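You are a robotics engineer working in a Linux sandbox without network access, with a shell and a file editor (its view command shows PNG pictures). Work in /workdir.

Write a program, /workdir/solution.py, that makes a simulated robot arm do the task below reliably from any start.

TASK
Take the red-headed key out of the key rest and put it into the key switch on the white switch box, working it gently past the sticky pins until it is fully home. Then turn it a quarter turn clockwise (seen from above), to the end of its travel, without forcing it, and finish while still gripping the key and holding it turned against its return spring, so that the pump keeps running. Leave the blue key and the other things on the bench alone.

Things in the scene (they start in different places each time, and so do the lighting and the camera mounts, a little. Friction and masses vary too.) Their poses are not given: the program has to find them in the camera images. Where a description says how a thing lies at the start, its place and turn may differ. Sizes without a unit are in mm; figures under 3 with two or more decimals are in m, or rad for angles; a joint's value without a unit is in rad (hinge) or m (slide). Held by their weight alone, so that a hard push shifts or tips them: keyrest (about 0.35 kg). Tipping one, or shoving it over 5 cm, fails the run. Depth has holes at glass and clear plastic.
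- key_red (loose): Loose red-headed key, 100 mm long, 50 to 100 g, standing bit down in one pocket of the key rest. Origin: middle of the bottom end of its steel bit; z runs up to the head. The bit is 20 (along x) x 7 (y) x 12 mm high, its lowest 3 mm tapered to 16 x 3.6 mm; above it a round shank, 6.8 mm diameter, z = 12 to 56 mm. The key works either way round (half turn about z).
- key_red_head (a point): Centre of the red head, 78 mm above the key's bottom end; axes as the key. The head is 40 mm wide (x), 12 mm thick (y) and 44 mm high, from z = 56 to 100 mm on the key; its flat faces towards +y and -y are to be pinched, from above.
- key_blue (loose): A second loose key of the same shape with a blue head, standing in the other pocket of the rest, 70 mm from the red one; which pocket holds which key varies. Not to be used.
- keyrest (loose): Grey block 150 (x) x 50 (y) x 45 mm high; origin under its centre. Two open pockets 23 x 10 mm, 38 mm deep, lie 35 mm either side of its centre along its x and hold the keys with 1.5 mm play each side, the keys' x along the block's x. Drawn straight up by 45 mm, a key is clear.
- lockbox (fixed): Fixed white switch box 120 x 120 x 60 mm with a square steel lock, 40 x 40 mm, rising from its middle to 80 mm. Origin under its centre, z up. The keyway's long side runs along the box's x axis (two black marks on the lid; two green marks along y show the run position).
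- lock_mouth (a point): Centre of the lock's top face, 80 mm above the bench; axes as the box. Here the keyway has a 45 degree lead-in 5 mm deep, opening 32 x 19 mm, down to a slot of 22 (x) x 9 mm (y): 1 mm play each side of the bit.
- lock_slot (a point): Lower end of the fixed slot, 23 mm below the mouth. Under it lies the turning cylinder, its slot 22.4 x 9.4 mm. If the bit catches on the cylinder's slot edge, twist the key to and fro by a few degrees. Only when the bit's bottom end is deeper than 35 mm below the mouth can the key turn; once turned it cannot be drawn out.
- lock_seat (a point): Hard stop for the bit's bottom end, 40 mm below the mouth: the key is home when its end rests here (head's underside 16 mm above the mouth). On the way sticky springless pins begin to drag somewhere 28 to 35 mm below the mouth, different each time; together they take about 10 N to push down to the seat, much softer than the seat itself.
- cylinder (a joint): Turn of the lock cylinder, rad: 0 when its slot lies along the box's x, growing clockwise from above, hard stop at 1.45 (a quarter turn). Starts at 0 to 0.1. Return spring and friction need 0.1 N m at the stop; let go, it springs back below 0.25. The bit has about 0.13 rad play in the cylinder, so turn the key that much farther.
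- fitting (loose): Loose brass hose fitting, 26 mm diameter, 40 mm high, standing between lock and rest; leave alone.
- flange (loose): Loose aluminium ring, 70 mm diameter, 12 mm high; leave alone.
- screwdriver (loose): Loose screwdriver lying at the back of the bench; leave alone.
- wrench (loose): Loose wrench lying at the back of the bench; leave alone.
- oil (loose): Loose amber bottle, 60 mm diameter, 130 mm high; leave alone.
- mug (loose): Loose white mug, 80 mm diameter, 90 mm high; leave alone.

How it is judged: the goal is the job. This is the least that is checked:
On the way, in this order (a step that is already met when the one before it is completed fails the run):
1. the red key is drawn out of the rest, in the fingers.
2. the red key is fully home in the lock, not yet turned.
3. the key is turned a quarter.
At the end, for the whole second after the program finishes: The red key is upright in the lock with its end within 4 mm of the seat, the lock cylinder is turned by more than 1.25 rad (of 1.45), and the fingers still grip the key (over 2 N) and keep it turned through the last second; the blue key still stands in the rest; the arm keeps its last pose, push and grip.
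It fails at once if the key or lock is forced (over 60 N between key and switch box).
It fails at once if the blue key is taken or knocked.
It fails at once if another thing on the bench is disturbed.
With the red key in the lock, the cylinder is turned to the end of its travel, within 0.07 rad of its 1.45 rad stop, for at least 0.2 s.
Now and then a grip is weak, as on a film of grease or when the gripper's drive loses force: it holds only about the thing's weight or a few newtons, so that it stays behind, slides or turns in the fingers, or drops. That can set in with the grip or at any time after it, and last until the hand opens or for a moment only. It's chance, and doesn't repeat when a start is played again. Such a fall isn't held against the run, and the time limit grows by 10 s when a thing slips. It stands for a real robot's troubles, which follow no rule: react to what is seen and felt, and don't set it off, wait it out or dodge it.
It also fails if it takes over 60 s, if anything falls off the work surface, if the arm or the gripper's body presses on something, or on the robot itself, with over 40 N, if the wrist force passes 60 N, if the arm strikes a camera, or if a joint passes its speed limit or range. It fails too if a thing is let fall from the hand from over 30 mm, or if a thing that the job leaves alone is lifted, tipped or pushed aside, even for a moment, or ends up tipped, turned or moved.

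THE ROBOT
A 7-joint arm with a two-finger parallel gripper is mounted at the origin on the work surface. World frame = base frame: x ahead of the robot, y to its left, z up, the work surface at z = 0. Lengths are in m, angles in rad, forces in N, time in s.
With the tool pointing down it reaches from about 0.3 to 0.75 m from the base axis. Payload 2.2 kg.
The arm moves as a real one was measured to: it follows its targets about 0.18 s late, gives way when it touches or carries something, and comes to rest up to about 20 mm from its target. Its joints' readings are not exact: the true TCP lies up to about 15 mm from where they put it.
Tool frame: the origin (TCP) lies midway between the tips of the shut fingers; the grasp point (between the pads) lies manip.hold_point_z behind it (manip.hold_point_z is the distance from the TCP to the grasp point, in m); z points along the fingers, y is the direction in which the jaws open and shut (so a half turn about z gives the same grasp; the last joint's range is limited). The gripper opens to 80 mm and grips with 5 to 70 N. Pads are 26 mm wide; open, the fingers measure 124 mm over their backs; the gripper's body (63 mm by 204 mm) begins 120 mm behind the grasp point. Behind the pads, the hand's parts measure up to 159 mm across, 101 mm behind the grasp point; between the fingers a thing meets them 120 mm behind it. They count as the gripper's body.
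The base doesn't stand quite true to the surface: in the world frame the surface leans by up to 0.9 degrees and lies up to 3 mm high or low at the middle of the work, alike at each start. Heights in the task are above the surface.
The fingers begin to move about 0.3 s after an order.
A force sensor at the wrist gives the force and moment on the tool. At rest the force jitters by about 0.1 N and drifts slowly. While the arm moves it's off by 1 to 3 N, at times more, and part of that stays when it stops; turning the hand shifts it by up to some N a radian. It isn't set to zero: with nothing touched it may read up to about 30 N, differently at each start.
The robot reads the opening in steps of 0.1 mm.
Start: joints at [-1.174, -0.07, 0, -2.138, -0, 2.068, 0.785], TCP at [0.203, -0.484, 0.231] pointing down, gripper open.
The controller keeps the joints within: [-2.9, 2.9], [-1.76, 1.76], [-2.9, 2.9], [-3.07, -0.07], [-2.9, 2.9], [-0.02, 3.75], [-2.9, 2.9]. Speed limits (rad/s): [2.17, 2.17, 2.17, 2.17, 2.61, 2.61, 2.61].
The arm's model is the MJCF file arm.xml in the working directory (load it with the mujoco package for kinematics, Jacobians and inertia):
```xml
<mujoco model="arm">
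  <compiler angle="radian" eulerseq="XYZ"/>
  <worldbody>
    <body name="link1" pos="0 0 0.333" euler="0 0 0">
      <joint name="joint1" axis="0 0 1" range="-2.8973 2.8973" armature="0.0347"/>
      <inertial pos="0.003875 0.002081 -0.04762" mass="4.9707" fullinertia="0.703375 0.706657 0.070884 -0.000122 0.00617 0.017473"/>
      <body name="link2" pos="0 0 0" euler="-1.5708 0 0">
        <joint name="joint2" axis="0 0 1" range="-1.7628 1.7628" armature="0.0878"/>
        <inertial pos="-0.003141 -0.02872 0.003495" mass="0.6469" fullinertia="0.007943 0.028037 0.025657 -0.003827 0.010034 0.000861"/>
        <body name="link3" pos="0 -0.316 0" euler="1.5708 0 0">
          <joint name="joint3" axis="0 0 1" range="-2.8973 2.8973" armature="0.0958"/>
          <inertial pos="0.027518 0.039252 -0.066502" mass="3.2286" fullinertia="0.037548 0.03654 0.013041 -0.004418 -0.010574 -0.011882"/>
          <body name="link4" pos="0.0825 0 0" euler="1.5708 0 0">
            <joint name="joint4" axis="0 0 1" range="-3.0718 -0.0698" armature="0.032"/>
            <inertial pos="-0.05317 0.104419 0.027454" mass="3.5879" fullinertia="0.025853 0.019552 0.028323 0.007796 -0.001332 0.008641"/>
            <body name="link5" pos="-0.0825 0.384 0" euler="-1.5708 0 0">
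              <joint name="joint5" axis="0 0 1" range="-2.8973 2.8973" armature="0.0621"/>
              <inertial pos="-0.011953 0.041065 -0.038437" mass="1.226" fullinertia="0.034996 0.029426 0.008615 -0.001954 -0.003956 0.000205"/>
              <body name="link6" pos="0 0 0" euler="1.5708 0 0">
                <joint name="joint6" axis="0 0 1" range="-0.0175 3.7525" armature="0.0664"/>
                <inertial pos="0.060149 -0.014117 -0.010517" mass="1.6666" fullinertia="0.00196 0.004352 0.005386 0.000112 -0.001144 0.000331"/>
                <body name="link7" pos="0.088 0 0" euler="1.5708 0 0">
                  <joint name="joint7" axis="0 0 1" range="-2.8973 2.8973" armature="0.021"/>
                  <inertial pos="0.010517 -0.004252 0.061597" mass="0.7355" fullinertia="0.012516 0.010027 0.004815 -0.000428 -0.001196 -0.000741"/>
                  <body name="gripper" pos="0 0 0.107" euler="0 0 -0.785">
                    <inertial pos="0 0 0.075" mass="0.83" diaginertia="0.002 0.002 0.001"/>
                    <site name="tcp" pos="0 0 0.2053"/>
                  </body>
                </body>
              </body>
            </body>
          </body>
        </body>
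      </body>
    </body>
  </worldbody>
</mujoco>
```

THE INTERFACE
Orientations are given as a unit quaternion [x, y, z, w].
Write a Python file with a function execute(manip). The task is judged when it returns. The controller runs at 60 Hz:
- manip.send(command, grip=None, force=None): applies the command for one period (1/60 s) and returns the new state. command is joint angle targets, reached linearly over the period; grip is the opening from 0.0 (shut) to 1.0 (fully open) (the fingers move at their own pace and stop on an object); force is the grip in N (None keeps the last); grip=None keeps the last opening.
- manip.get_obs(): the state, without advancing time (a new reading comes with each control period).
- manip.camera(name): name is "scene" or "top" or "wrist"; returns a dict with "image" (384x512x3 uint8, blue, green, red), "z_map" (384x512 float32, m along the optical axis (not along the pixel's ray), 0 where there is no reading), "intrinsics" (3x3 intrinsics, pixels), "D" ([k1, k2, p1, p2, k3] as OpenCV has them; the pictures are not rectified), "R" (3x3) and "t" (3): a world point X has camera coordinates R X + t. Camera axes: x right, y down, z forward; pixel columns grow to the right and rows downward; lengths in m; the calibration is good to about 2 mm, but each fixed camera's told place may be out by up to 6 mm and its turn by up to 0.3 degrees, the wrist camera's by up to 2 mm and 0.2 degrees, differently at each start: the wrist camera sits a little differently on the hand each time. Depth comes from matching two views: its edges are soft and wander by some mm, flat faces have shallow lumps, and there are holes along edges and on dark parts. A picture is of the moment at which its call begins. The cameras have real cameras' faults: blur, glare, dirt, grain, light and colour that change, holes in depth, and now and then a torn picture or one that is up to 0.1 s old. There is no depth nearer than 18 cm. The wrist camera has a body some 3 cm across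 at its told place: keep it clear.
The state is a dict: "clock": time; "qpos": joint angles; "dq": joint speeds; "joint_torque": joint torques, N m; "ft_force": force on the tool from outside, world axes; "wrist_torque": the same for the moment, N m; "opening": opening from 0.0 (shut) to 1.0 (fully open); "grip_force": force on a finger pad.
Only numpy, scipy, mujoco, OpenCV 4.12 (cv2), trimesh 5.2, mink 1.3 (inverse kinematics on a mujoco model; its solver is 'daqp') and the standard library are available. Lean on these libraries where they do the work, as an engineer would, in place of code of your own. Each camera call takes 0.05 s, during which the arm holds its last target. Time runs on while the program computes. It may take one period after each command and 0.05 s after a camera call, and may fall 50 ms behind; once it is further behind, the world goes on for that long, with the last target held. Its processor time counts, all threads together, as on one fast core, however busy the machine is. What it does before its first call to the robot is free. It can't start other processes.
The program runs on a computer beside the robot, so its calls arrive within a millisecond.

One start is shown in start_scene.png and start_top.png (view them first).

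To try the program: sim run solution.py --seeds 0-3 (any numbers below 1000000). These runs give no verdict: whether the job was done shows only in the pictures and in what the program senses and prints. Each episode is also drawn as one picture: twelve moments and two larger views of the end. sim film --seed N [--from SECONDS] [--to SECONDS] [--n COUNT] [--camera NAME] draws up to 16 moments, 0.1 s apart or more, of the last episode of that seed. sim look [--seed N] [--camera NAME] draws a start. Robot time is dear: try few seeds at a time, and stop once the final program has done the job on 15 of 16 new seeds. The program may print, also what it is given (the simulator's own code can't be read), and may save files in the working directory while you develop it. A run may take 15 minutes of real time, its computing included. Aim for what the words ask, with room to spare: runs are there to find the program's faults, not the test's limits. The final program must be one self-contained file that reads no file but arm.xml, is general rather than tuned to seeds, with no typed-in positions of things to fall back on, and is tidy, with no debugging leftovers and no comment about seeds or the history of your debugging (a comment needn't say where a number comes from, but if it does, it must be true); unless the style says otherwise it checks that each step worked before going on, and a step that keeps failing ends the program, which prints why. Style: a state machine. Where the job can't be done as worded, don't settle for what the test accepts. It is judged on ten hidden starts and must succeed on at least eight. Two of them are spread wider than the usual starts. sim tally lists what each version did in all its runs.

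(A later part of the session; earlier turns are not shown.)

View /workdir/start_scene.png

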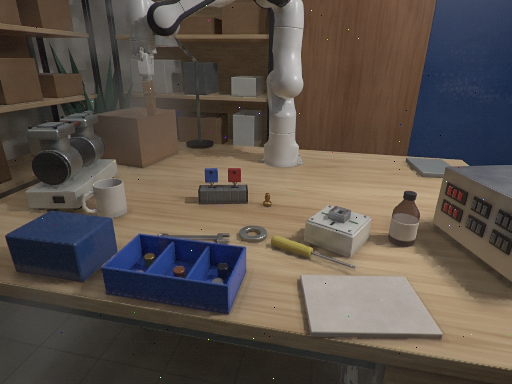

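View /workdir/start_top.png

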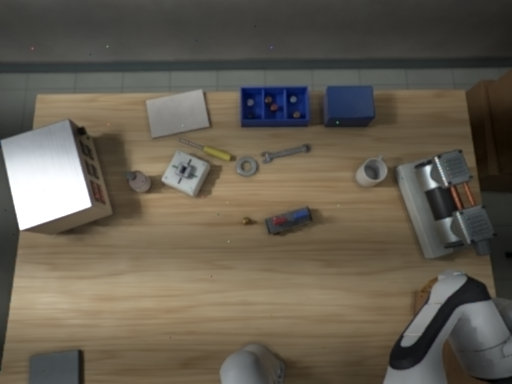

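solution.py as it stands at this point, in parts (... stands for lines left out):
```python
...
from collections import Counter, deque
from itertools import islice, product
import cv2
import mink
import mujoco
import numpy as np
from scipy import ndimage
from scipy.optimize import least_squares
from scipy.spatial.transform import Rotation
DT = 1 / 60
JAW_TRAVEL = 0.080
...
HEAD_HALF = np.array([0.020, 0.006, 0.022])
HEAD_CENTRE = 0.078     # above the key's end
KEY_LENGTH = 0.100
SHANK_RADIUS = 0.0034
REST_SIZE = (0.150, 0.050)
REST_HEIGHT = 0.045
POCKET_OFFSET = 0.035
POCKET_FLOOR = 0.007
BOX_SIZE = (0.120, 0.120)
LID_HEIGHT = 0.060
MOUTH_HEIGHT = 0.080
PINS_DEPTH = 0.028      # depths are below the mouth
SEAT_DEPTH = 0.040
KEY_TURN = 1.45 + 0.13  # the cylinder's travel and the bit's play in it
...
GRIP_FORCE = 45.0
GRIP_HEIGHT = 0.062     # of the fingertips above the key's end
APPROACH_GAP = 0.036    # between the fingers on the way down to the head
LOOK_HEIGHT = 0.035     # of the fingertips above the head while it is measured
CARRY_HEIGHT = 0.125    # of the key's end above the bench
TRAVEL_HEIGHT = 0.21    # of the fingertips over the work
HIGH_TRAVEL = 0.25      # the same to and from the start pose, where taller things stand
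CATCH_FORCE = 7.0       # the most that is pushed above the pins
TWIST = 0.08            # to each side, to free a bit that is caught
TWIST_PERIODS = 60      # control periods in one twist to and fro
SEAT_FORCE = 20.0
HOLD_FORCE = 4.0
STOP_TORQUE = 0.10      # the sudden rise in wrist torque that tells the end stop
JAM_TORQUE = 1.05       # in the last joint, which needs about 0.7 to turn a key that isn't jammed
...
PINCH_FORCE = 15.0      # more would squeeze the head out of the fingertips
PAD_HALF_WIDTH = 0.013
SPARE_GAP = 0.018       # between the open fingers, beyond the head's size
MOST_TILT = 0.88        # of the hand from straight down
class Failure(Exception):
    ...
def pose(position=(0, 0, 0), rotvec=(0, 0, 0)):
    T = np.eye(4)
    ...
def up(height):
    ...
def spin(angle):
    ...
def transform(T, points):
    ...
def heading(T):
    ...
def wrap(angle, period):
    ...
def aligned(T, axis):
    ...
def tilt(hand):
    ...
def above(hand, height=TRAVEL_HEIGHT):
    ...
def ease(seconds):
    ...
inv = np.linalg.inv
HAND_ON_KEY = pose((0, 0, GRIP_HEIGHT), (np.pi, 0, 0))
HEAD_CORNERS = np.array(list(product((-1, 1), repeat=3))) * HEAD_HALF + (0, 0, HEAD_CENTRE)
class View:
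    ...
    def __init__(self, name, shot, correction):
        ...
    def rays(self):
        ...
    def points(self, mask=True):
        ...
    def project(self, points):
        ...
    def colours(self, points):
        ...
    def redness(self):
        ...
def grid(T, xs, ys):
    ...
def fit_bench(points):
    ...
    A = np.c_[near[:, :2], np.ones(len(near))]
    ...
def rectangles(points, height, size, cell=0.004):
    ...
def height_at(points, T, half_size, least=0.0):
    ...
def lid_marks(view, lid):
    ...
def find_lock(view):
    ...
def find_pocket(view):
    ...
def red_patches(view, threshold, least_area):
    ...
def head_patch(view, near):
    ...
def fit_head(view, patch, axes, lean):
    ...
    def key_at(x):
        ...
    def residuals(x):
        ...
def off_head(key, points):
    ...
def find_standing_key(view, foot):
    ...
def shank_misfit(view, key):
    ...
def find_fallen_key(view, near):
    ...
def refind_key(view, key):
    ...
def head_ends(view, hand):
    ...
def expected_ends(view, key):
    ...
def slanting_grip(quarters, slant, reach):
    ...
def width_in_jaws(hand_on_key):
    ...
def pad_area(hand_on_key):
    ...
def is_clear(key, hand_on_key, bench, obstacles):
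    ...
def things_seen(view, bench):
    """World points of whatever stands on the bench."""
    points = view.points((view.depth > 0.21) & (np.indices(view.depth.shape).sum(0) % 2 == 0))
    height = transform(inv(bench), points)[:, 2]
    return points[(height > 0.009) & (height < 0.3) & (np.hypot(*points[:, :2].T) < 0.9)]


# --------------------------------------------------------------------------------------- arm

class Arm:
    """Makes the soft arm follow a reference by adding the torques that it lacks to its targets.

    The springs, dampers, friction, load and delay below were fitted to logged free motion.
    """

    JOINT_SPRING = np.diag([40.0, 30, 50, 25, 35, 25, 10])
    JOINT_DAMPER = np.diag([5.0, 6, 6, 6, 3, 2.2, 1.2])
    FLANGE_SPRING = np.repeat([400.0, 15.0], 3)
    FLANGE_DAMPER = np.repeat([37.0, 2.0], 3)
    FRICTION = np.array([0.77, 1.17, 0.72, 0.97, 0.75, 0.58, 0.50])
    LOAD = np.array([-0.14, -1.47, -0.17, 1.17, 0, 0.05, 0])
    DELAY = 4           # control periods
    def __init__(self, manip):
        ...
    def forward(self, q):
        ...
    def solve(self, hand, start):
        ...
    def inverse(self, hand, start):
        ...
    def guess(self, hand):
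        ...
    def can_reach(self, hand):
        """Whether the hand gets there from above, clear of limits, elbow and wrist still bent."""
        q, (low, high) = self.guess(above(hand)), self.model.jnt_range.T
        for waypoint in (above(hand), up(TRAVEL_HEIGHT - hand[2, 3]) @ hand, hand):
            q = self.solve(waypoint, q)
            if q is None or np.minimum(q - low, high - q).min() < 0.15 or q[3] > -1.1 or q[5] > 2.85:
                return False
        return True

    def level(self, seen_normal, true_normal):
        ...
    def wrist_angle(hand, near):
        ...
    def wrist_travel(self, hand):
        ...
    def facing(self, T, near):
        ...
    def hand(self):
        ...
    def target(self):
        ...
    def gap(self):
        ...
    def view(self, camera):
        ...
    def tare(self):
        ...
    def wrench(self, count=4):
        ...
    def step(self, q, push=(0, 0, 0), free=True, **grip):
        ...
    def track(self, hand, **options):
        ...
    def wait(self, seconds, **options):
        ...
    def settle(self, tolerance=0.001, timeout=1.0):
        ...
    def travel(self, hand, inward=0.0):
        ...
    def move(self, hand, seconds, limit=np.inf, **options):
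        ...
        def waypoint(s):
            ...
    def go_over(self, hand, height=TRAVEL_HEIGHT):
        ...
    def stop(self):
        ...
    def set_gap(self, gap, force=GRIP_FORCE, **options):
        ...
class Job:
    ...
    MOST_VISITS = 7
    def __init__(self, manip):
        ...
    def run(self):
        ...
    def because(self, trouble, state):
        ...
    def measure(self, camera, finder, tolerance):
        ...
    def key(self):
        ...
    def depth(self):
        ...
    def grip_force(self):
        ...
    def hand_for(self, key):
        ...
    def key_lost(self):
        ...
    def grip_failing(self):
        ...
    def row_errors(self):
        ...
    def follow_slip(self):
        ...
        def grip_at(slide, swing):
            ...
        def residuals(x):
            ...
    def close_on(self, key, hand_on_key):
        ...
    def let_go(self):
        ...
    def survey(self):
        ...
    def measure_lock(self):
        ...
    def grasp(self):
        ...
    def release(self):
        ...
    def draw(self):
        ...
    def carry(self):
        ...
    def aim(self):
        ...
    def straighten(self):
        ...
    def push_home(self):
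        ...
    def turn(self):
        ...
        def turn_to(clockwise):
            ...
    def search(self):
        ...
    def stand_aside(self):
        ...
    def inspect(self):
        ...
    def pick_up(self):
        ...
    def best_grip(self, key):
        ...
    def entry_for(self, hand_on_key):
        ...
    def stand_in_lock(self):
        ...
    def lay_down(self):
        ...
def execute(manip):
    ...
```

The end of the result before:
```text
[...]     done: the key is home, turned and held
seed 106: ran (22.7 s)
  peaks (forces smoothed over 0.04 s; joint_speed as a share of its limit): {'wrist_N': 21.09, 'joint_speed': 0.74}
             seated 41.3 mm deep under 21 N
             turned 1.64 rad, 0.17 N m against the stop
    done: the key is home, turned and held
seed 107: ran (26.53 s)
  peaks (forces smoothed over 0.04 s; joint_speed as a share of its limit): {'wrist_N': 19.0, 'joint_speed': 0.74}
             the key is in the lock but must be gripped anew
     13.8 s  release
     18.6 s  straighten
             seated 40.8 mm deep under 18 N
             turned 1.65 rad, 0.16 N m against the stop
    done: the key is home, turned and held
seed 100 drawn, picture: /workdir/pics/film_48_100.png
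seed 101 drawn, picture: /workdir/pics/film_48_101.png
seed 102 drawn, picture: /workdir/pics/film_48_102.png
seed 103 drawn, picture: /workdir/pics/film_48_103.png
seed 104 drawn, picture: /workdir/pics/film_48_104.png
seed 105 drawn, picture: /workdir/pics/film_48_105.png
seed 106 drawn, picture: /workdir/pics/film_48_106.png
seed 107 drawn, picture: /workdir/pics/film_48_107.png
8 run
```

```bash
cd /workdir; sim film --seed 101 --from 12 --to 21 --n 16 --camera wrist; sim film --seed 107 --from 10.5 --to 14.2 --n 12 --camera wrist
```

```text
picture: /workdir/pics/part_2_101.png
picture: /workdir/pics/part_3_107.png
```

View /workdir/pics/part_2_101.png

View /workdir/pics/part_3_107.png

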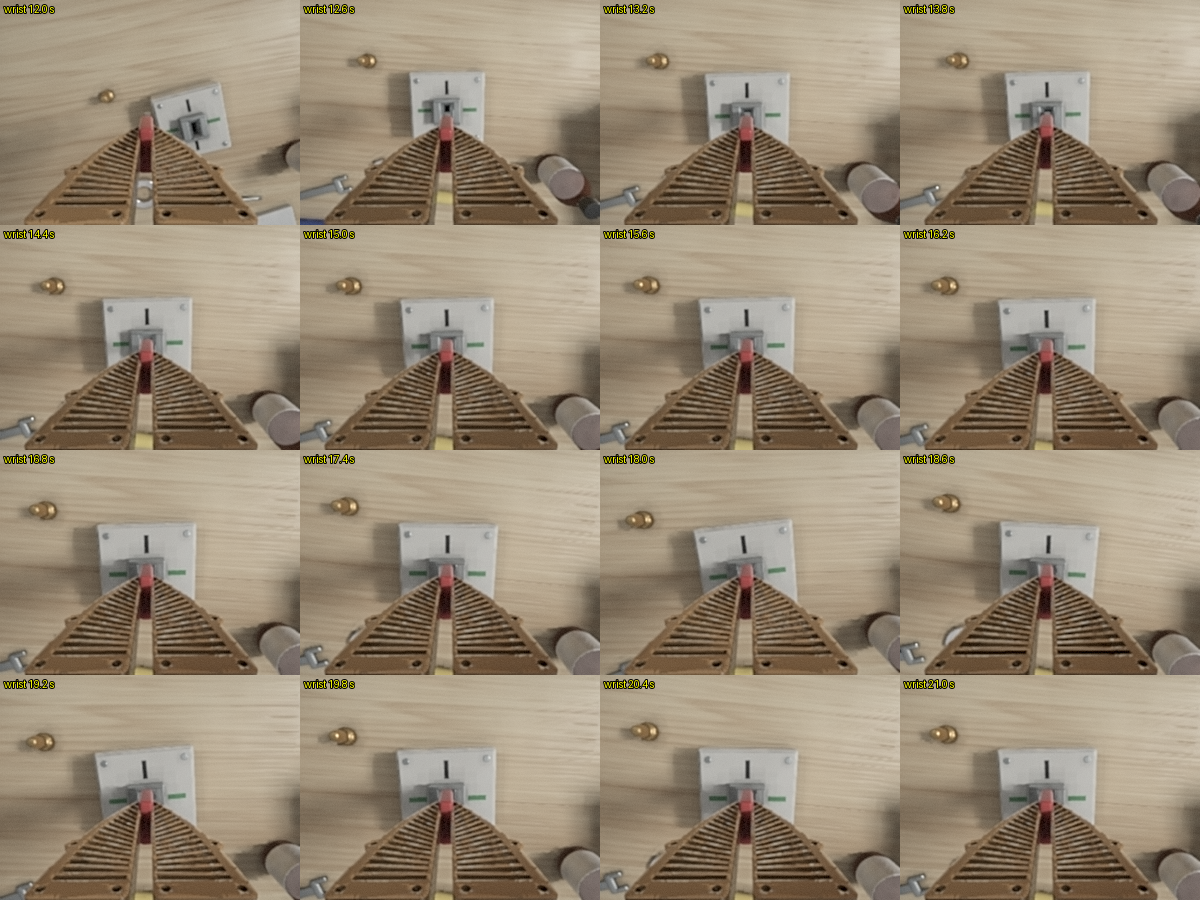

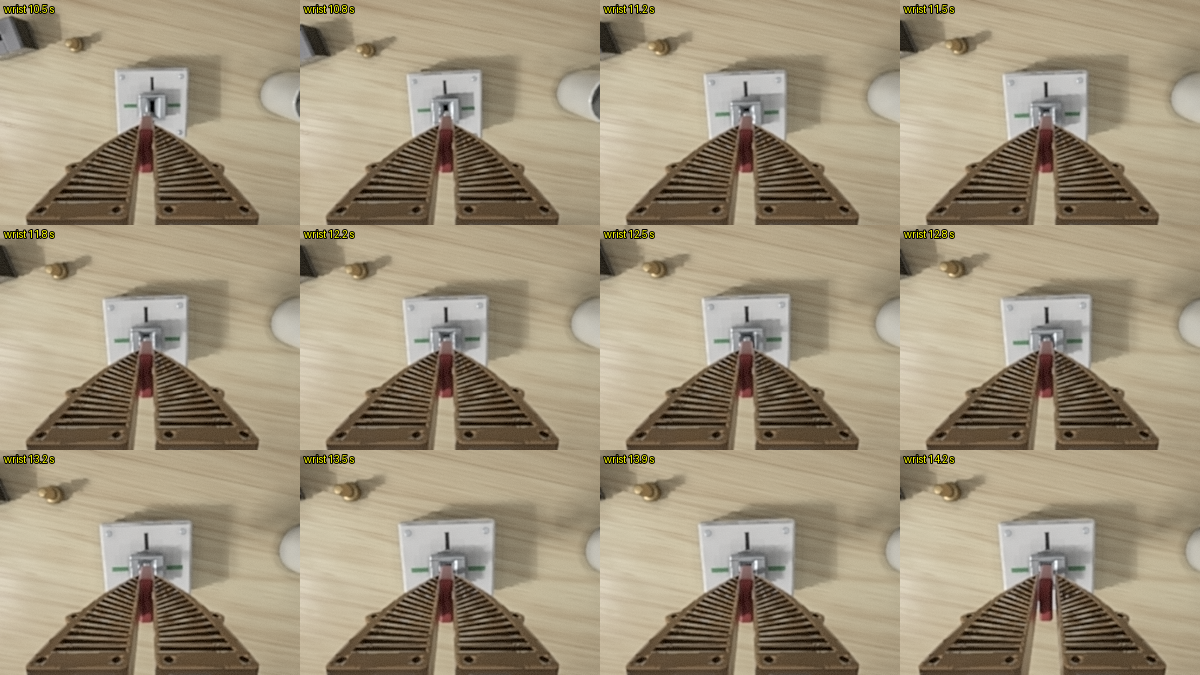

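```bash
cd /workdir; cp solution.py d/v_final0.py; python - <<'E'
import ast
s0=s=open('solution.py').read()
def R(a,b):
    global s
    assert s.count(a)==1,a
    s=s.replace(a,b)
R("The springs, dampers, friction, load and delay below were fitted to logged free motion.","The springs, dampers, friction, load and delay below are estimates of the arm's own.")
R("if q is None or np.minimum(q - low, high - q).min() < 0.15 or q[3] > -1.1 or q[5] > 2.85:","if (q is None or np.minimum(q - low, high - q).min() < 0.15\n                    or q[3] > -1.1 or q[5] > 2.85):")
open('solution.py','w').write(s)
def code(t):
    m=ast.parse(t)
    for n in ast.walk(m):
        if isinstance(n,ast.ClassDef) and ast.get_docstring(n): n.body=n.body[1:]
    return ast.dump(m)
print('same code:',code(s0)==code(s))
E
sim run solution.py --seeds 108-115 | grep -vE '^ +[0-9.]+ s  (survey|measure_lock|carry|aim|push_home|turn|draw|grasp)$|printed:'; sim tally solution.py
```

```text
same code: True
seed 108: ran (20.95 s)
  peaks (forces smoothed over 0.04 s; joint_speed as a share of its limit): {'wrist_N': 20.79, 'joint_speed': 0.66}
             seated 41.0 mm deep under 21 N
             turned 1.66 rad, 0.16 N m against the stop
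    done: the key is home, turned and held
seed 109: ran (22.18 s)
  peaks (forces smoothed over 0.04 s; joint_speed as a share of its limit): {'wrist_N': 20.05, 'joint_speed': 0.73}
             seated 40.9 mm deep under 20 N
             turned 1.63 rad, 0.17 N m against the stop
    done: the key is home, turned and held
seed 110: ran (22.32 s)
  peaks (forces smoothed over 0.04 s; joint_speed as a share of its limit): {'wrist_N': 20.18, 'joint_speed': 0.72}
             seated 41.4 mm deep under 21 N
             turned 1.64 rad, 0.15 N m against the stop
    done: the key is home, turned and held
seed 111: ran (20.67 s)
  peaks (forces smoothed over 0.04 s; joint_speed as a share of its limit): {'wrist_N': 20.6, 'joint_speed': 0.73}
             seated 40.7 mm deep under 20 N
             turned 1.66 rad, 0.17 N m against the stop
    done: the key is home, turned and held
seed 112: ran (24.25 s)
  peaks (forces smoothed over 0.04 s; joint_speed as a share of its limit): {'wrist_N': 20.94, 'joint_speed': 0.73}
             seated 41.2 mm deep under 21 N
             turned 1.65 rad, 0.16 N m against the stop
    done: the key is home, turned and held
seed 113: ran (27.12 s)
  peaks (forces smoothed over 0.04 s; joint_speed as a share of its limit): {'wrist_N': 19.9, 'joint_speed': 0.61}
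             the key is in the lock but must be gripped anew
     14.4 s  release
     19.2 s  straighten
             seated 41.0 mm deep under 18 N
             turned 1.65 rad, 0.17 N m against the stop
    done: the key is home, turned and held
seed 114: ran (22.77 s)
  peaks (forces smoothed over 0.04 s; joint_speed as a share of its limit): {'wrist_N': 20.59, 'joint_speed': 0.72}
             seated 41.2 mm deep under 20 N
             turned 1.64 rad, 0.16 N m against the stop
    done: the key is home, turned and held
seed 115: ran (22.82 s)
  peaks (forces smoothed over 0.04 s; joint_speed as a share of its limit): {'wrist_N': 20.96, 'joint_speed': 0.72}
             seated 40.8 mm deep under 21 N
             turned 1.64 rad, 0.16 N m against the stop
    done: the key is home, turned and held
seed 108 drawn, picture: /workdir/pics/film_56_108.png
seed 109 drawn, picture: /workdir/pics/film_56_109.png
seed 110 drawn, picture: /workdir/pics/film_56_110.png
seed 111 drawn, picture: /workdir/pics/film_56_111.png
seed 112 drawn, picture: /workdir/pics/film_56_112.png
seed 113 drawn, picture: /workdir/pics/film_56_113.png
seed 114 drawn, picture: /workdir/pics/film_56_114.png
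seed 115 drawn, picture: /workdir/pics/film_56_115.png
8 run
versions 1-8: 26 runs
version 9, dev.py: 4 runs, on seeds 9-12; peak wrist force 22 N, highest fall 134 mm, largest shift of a thing to be left alone 0 mm
version 10, dev20.py: 1 runs, on seeds 20; peak wrist force 21 N, highest fall 23 mm, largest shift of a thing to be left alone 1 mm
version 11, dev21.py: 1 runs, on seeds 21; peak wrist force 20 N, highest fall 15 mm, largest shift of a thing to be left alone 0 mm
version 12, dev22.py: 1 runs, on seeds 22; peak wrist force 20 N, highest fall 0 mm, largest shift of a thing to be left alone 0 mm
version 13, dev23.py: 1 runs, on seeds 23; peak wrist force 20 N, highest fall 0 mm, largest shift of a thing to be left alone 0 mm
version 14, dev24.py: 1 runs, on seeds 24; peak wrist force 19 N, highest fall 8 mm, largest shift of a thing to be left alone 0 mm
version 15, dev.py: 1 runs, on seeds 25; peak wrist force 21 N, highest fall 0 mm, largest shift of a thing to be left alone 0 mm
version 16, dev.py: 1 runs, on seeds 26; peak wrist force 9 N, highest fall 0 mm, largest shift of a thing to be left alone 0 mm
version 17, dev.py: 1 runs, on seeds 27; peak wrist force 20 N, highest fall 0 mm, largest shift of a thing to be left alone 0 mm
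version 18, dev.py: 2 runs, on seeds 26,28; peak wrist force 20 N, highest fall 70 mm, largest shift of a thing to be left alone 0 mm
version 19, solution.py: 8 runs, on seeds 100-107; peak wrist force 21 N, highest fall 1 mm, largest shift of a thing to be left alone 0 mm
version 20, solution.py as it stands: 8 runs, on seeds 108-115; peak wrist force 21 N, highest fall 1 mm, largest shift of a thing to be left alone 0 mm
```

```bash
cd /workdir; python - <<'E'
import cv2,glob,numpy as np
T=[]
for s in range(100,116):
    im=cv2.imread(glob.glob('pics/film_*_%d.png'%s)[0]);t=np.hstack([cv2.resize(im[760:1060,130:470],(227,200)),im[450+30:675-10,900+40:1200-30].__class__ and cv2.resize(im[500:640,950:1180],(260,200))]);cv2.putText(t,str(s),(4,16),0,.6,(0,255,255),2);T.append(t)
cv2.imwrite('d/a.png',np.vstack([np.hstack(T[i:i+4]) for i in range(0,16,4)]))
E
mkdir -p dev && mv base.py probe*.py v*.py id*.py t1.py t2.py fake.py plot.py show.py weak.py wrap.py mk.py dev.py dev/; rm -rf d/*.pkl __pycache__; ls; grep -nE 'seed|DBG|LOG|pickle|open\(' solution.py
```

View /workdir/d/a.png

```text
arm.xml
d
dev
pics
solution.py
start_scene.png
start_top.png
```

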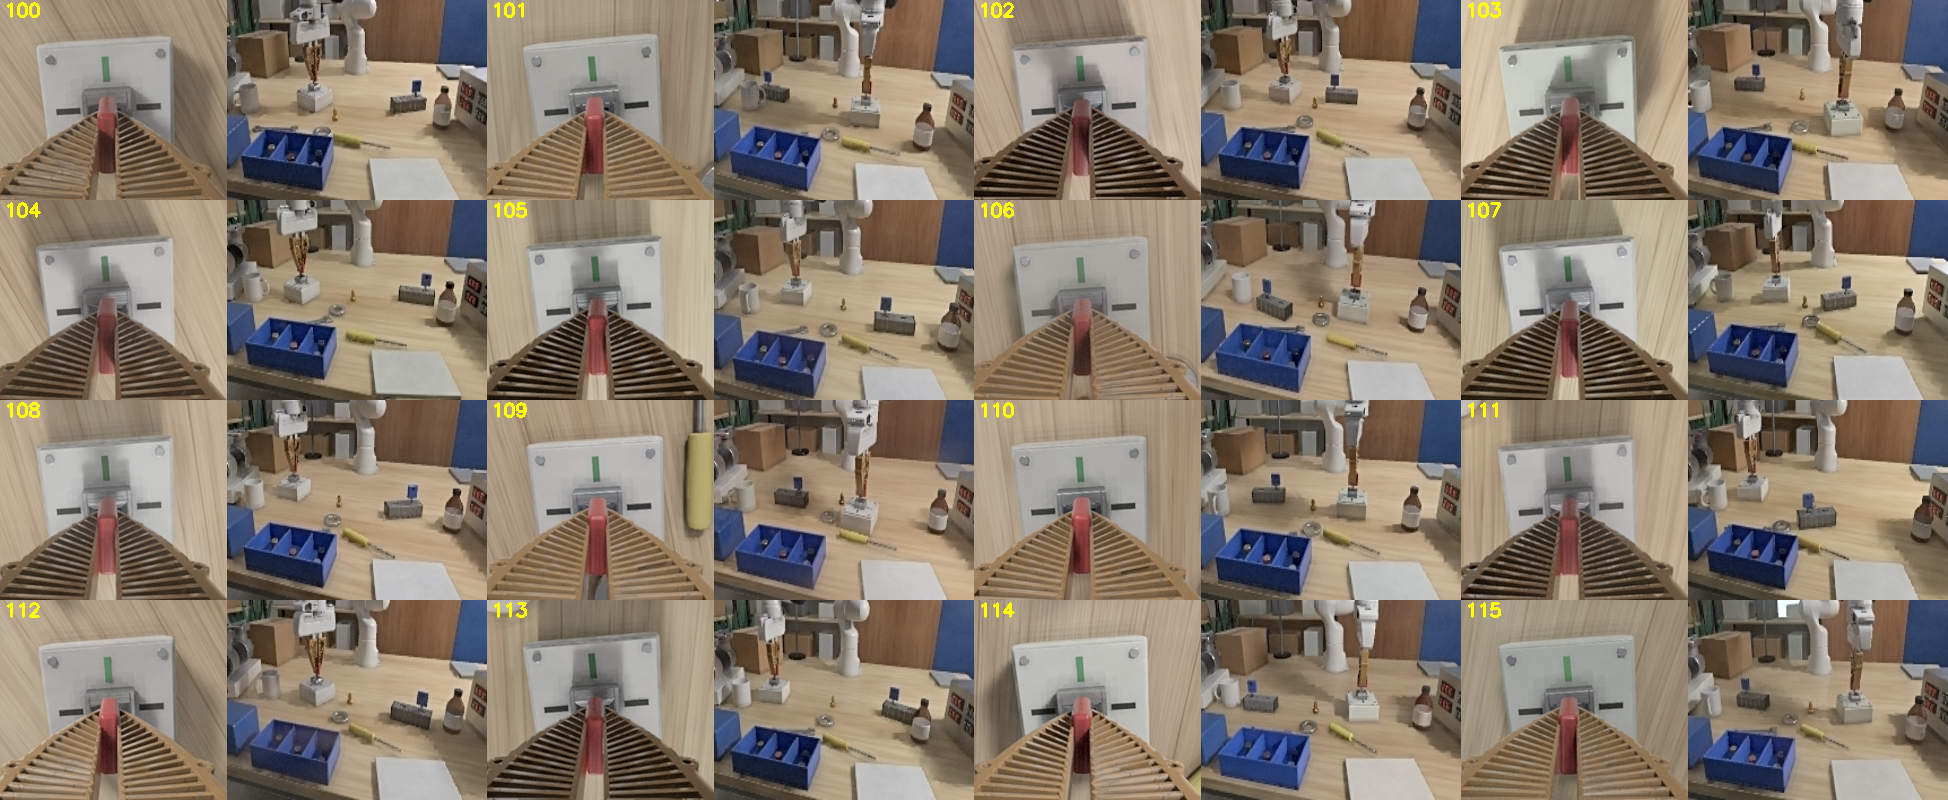

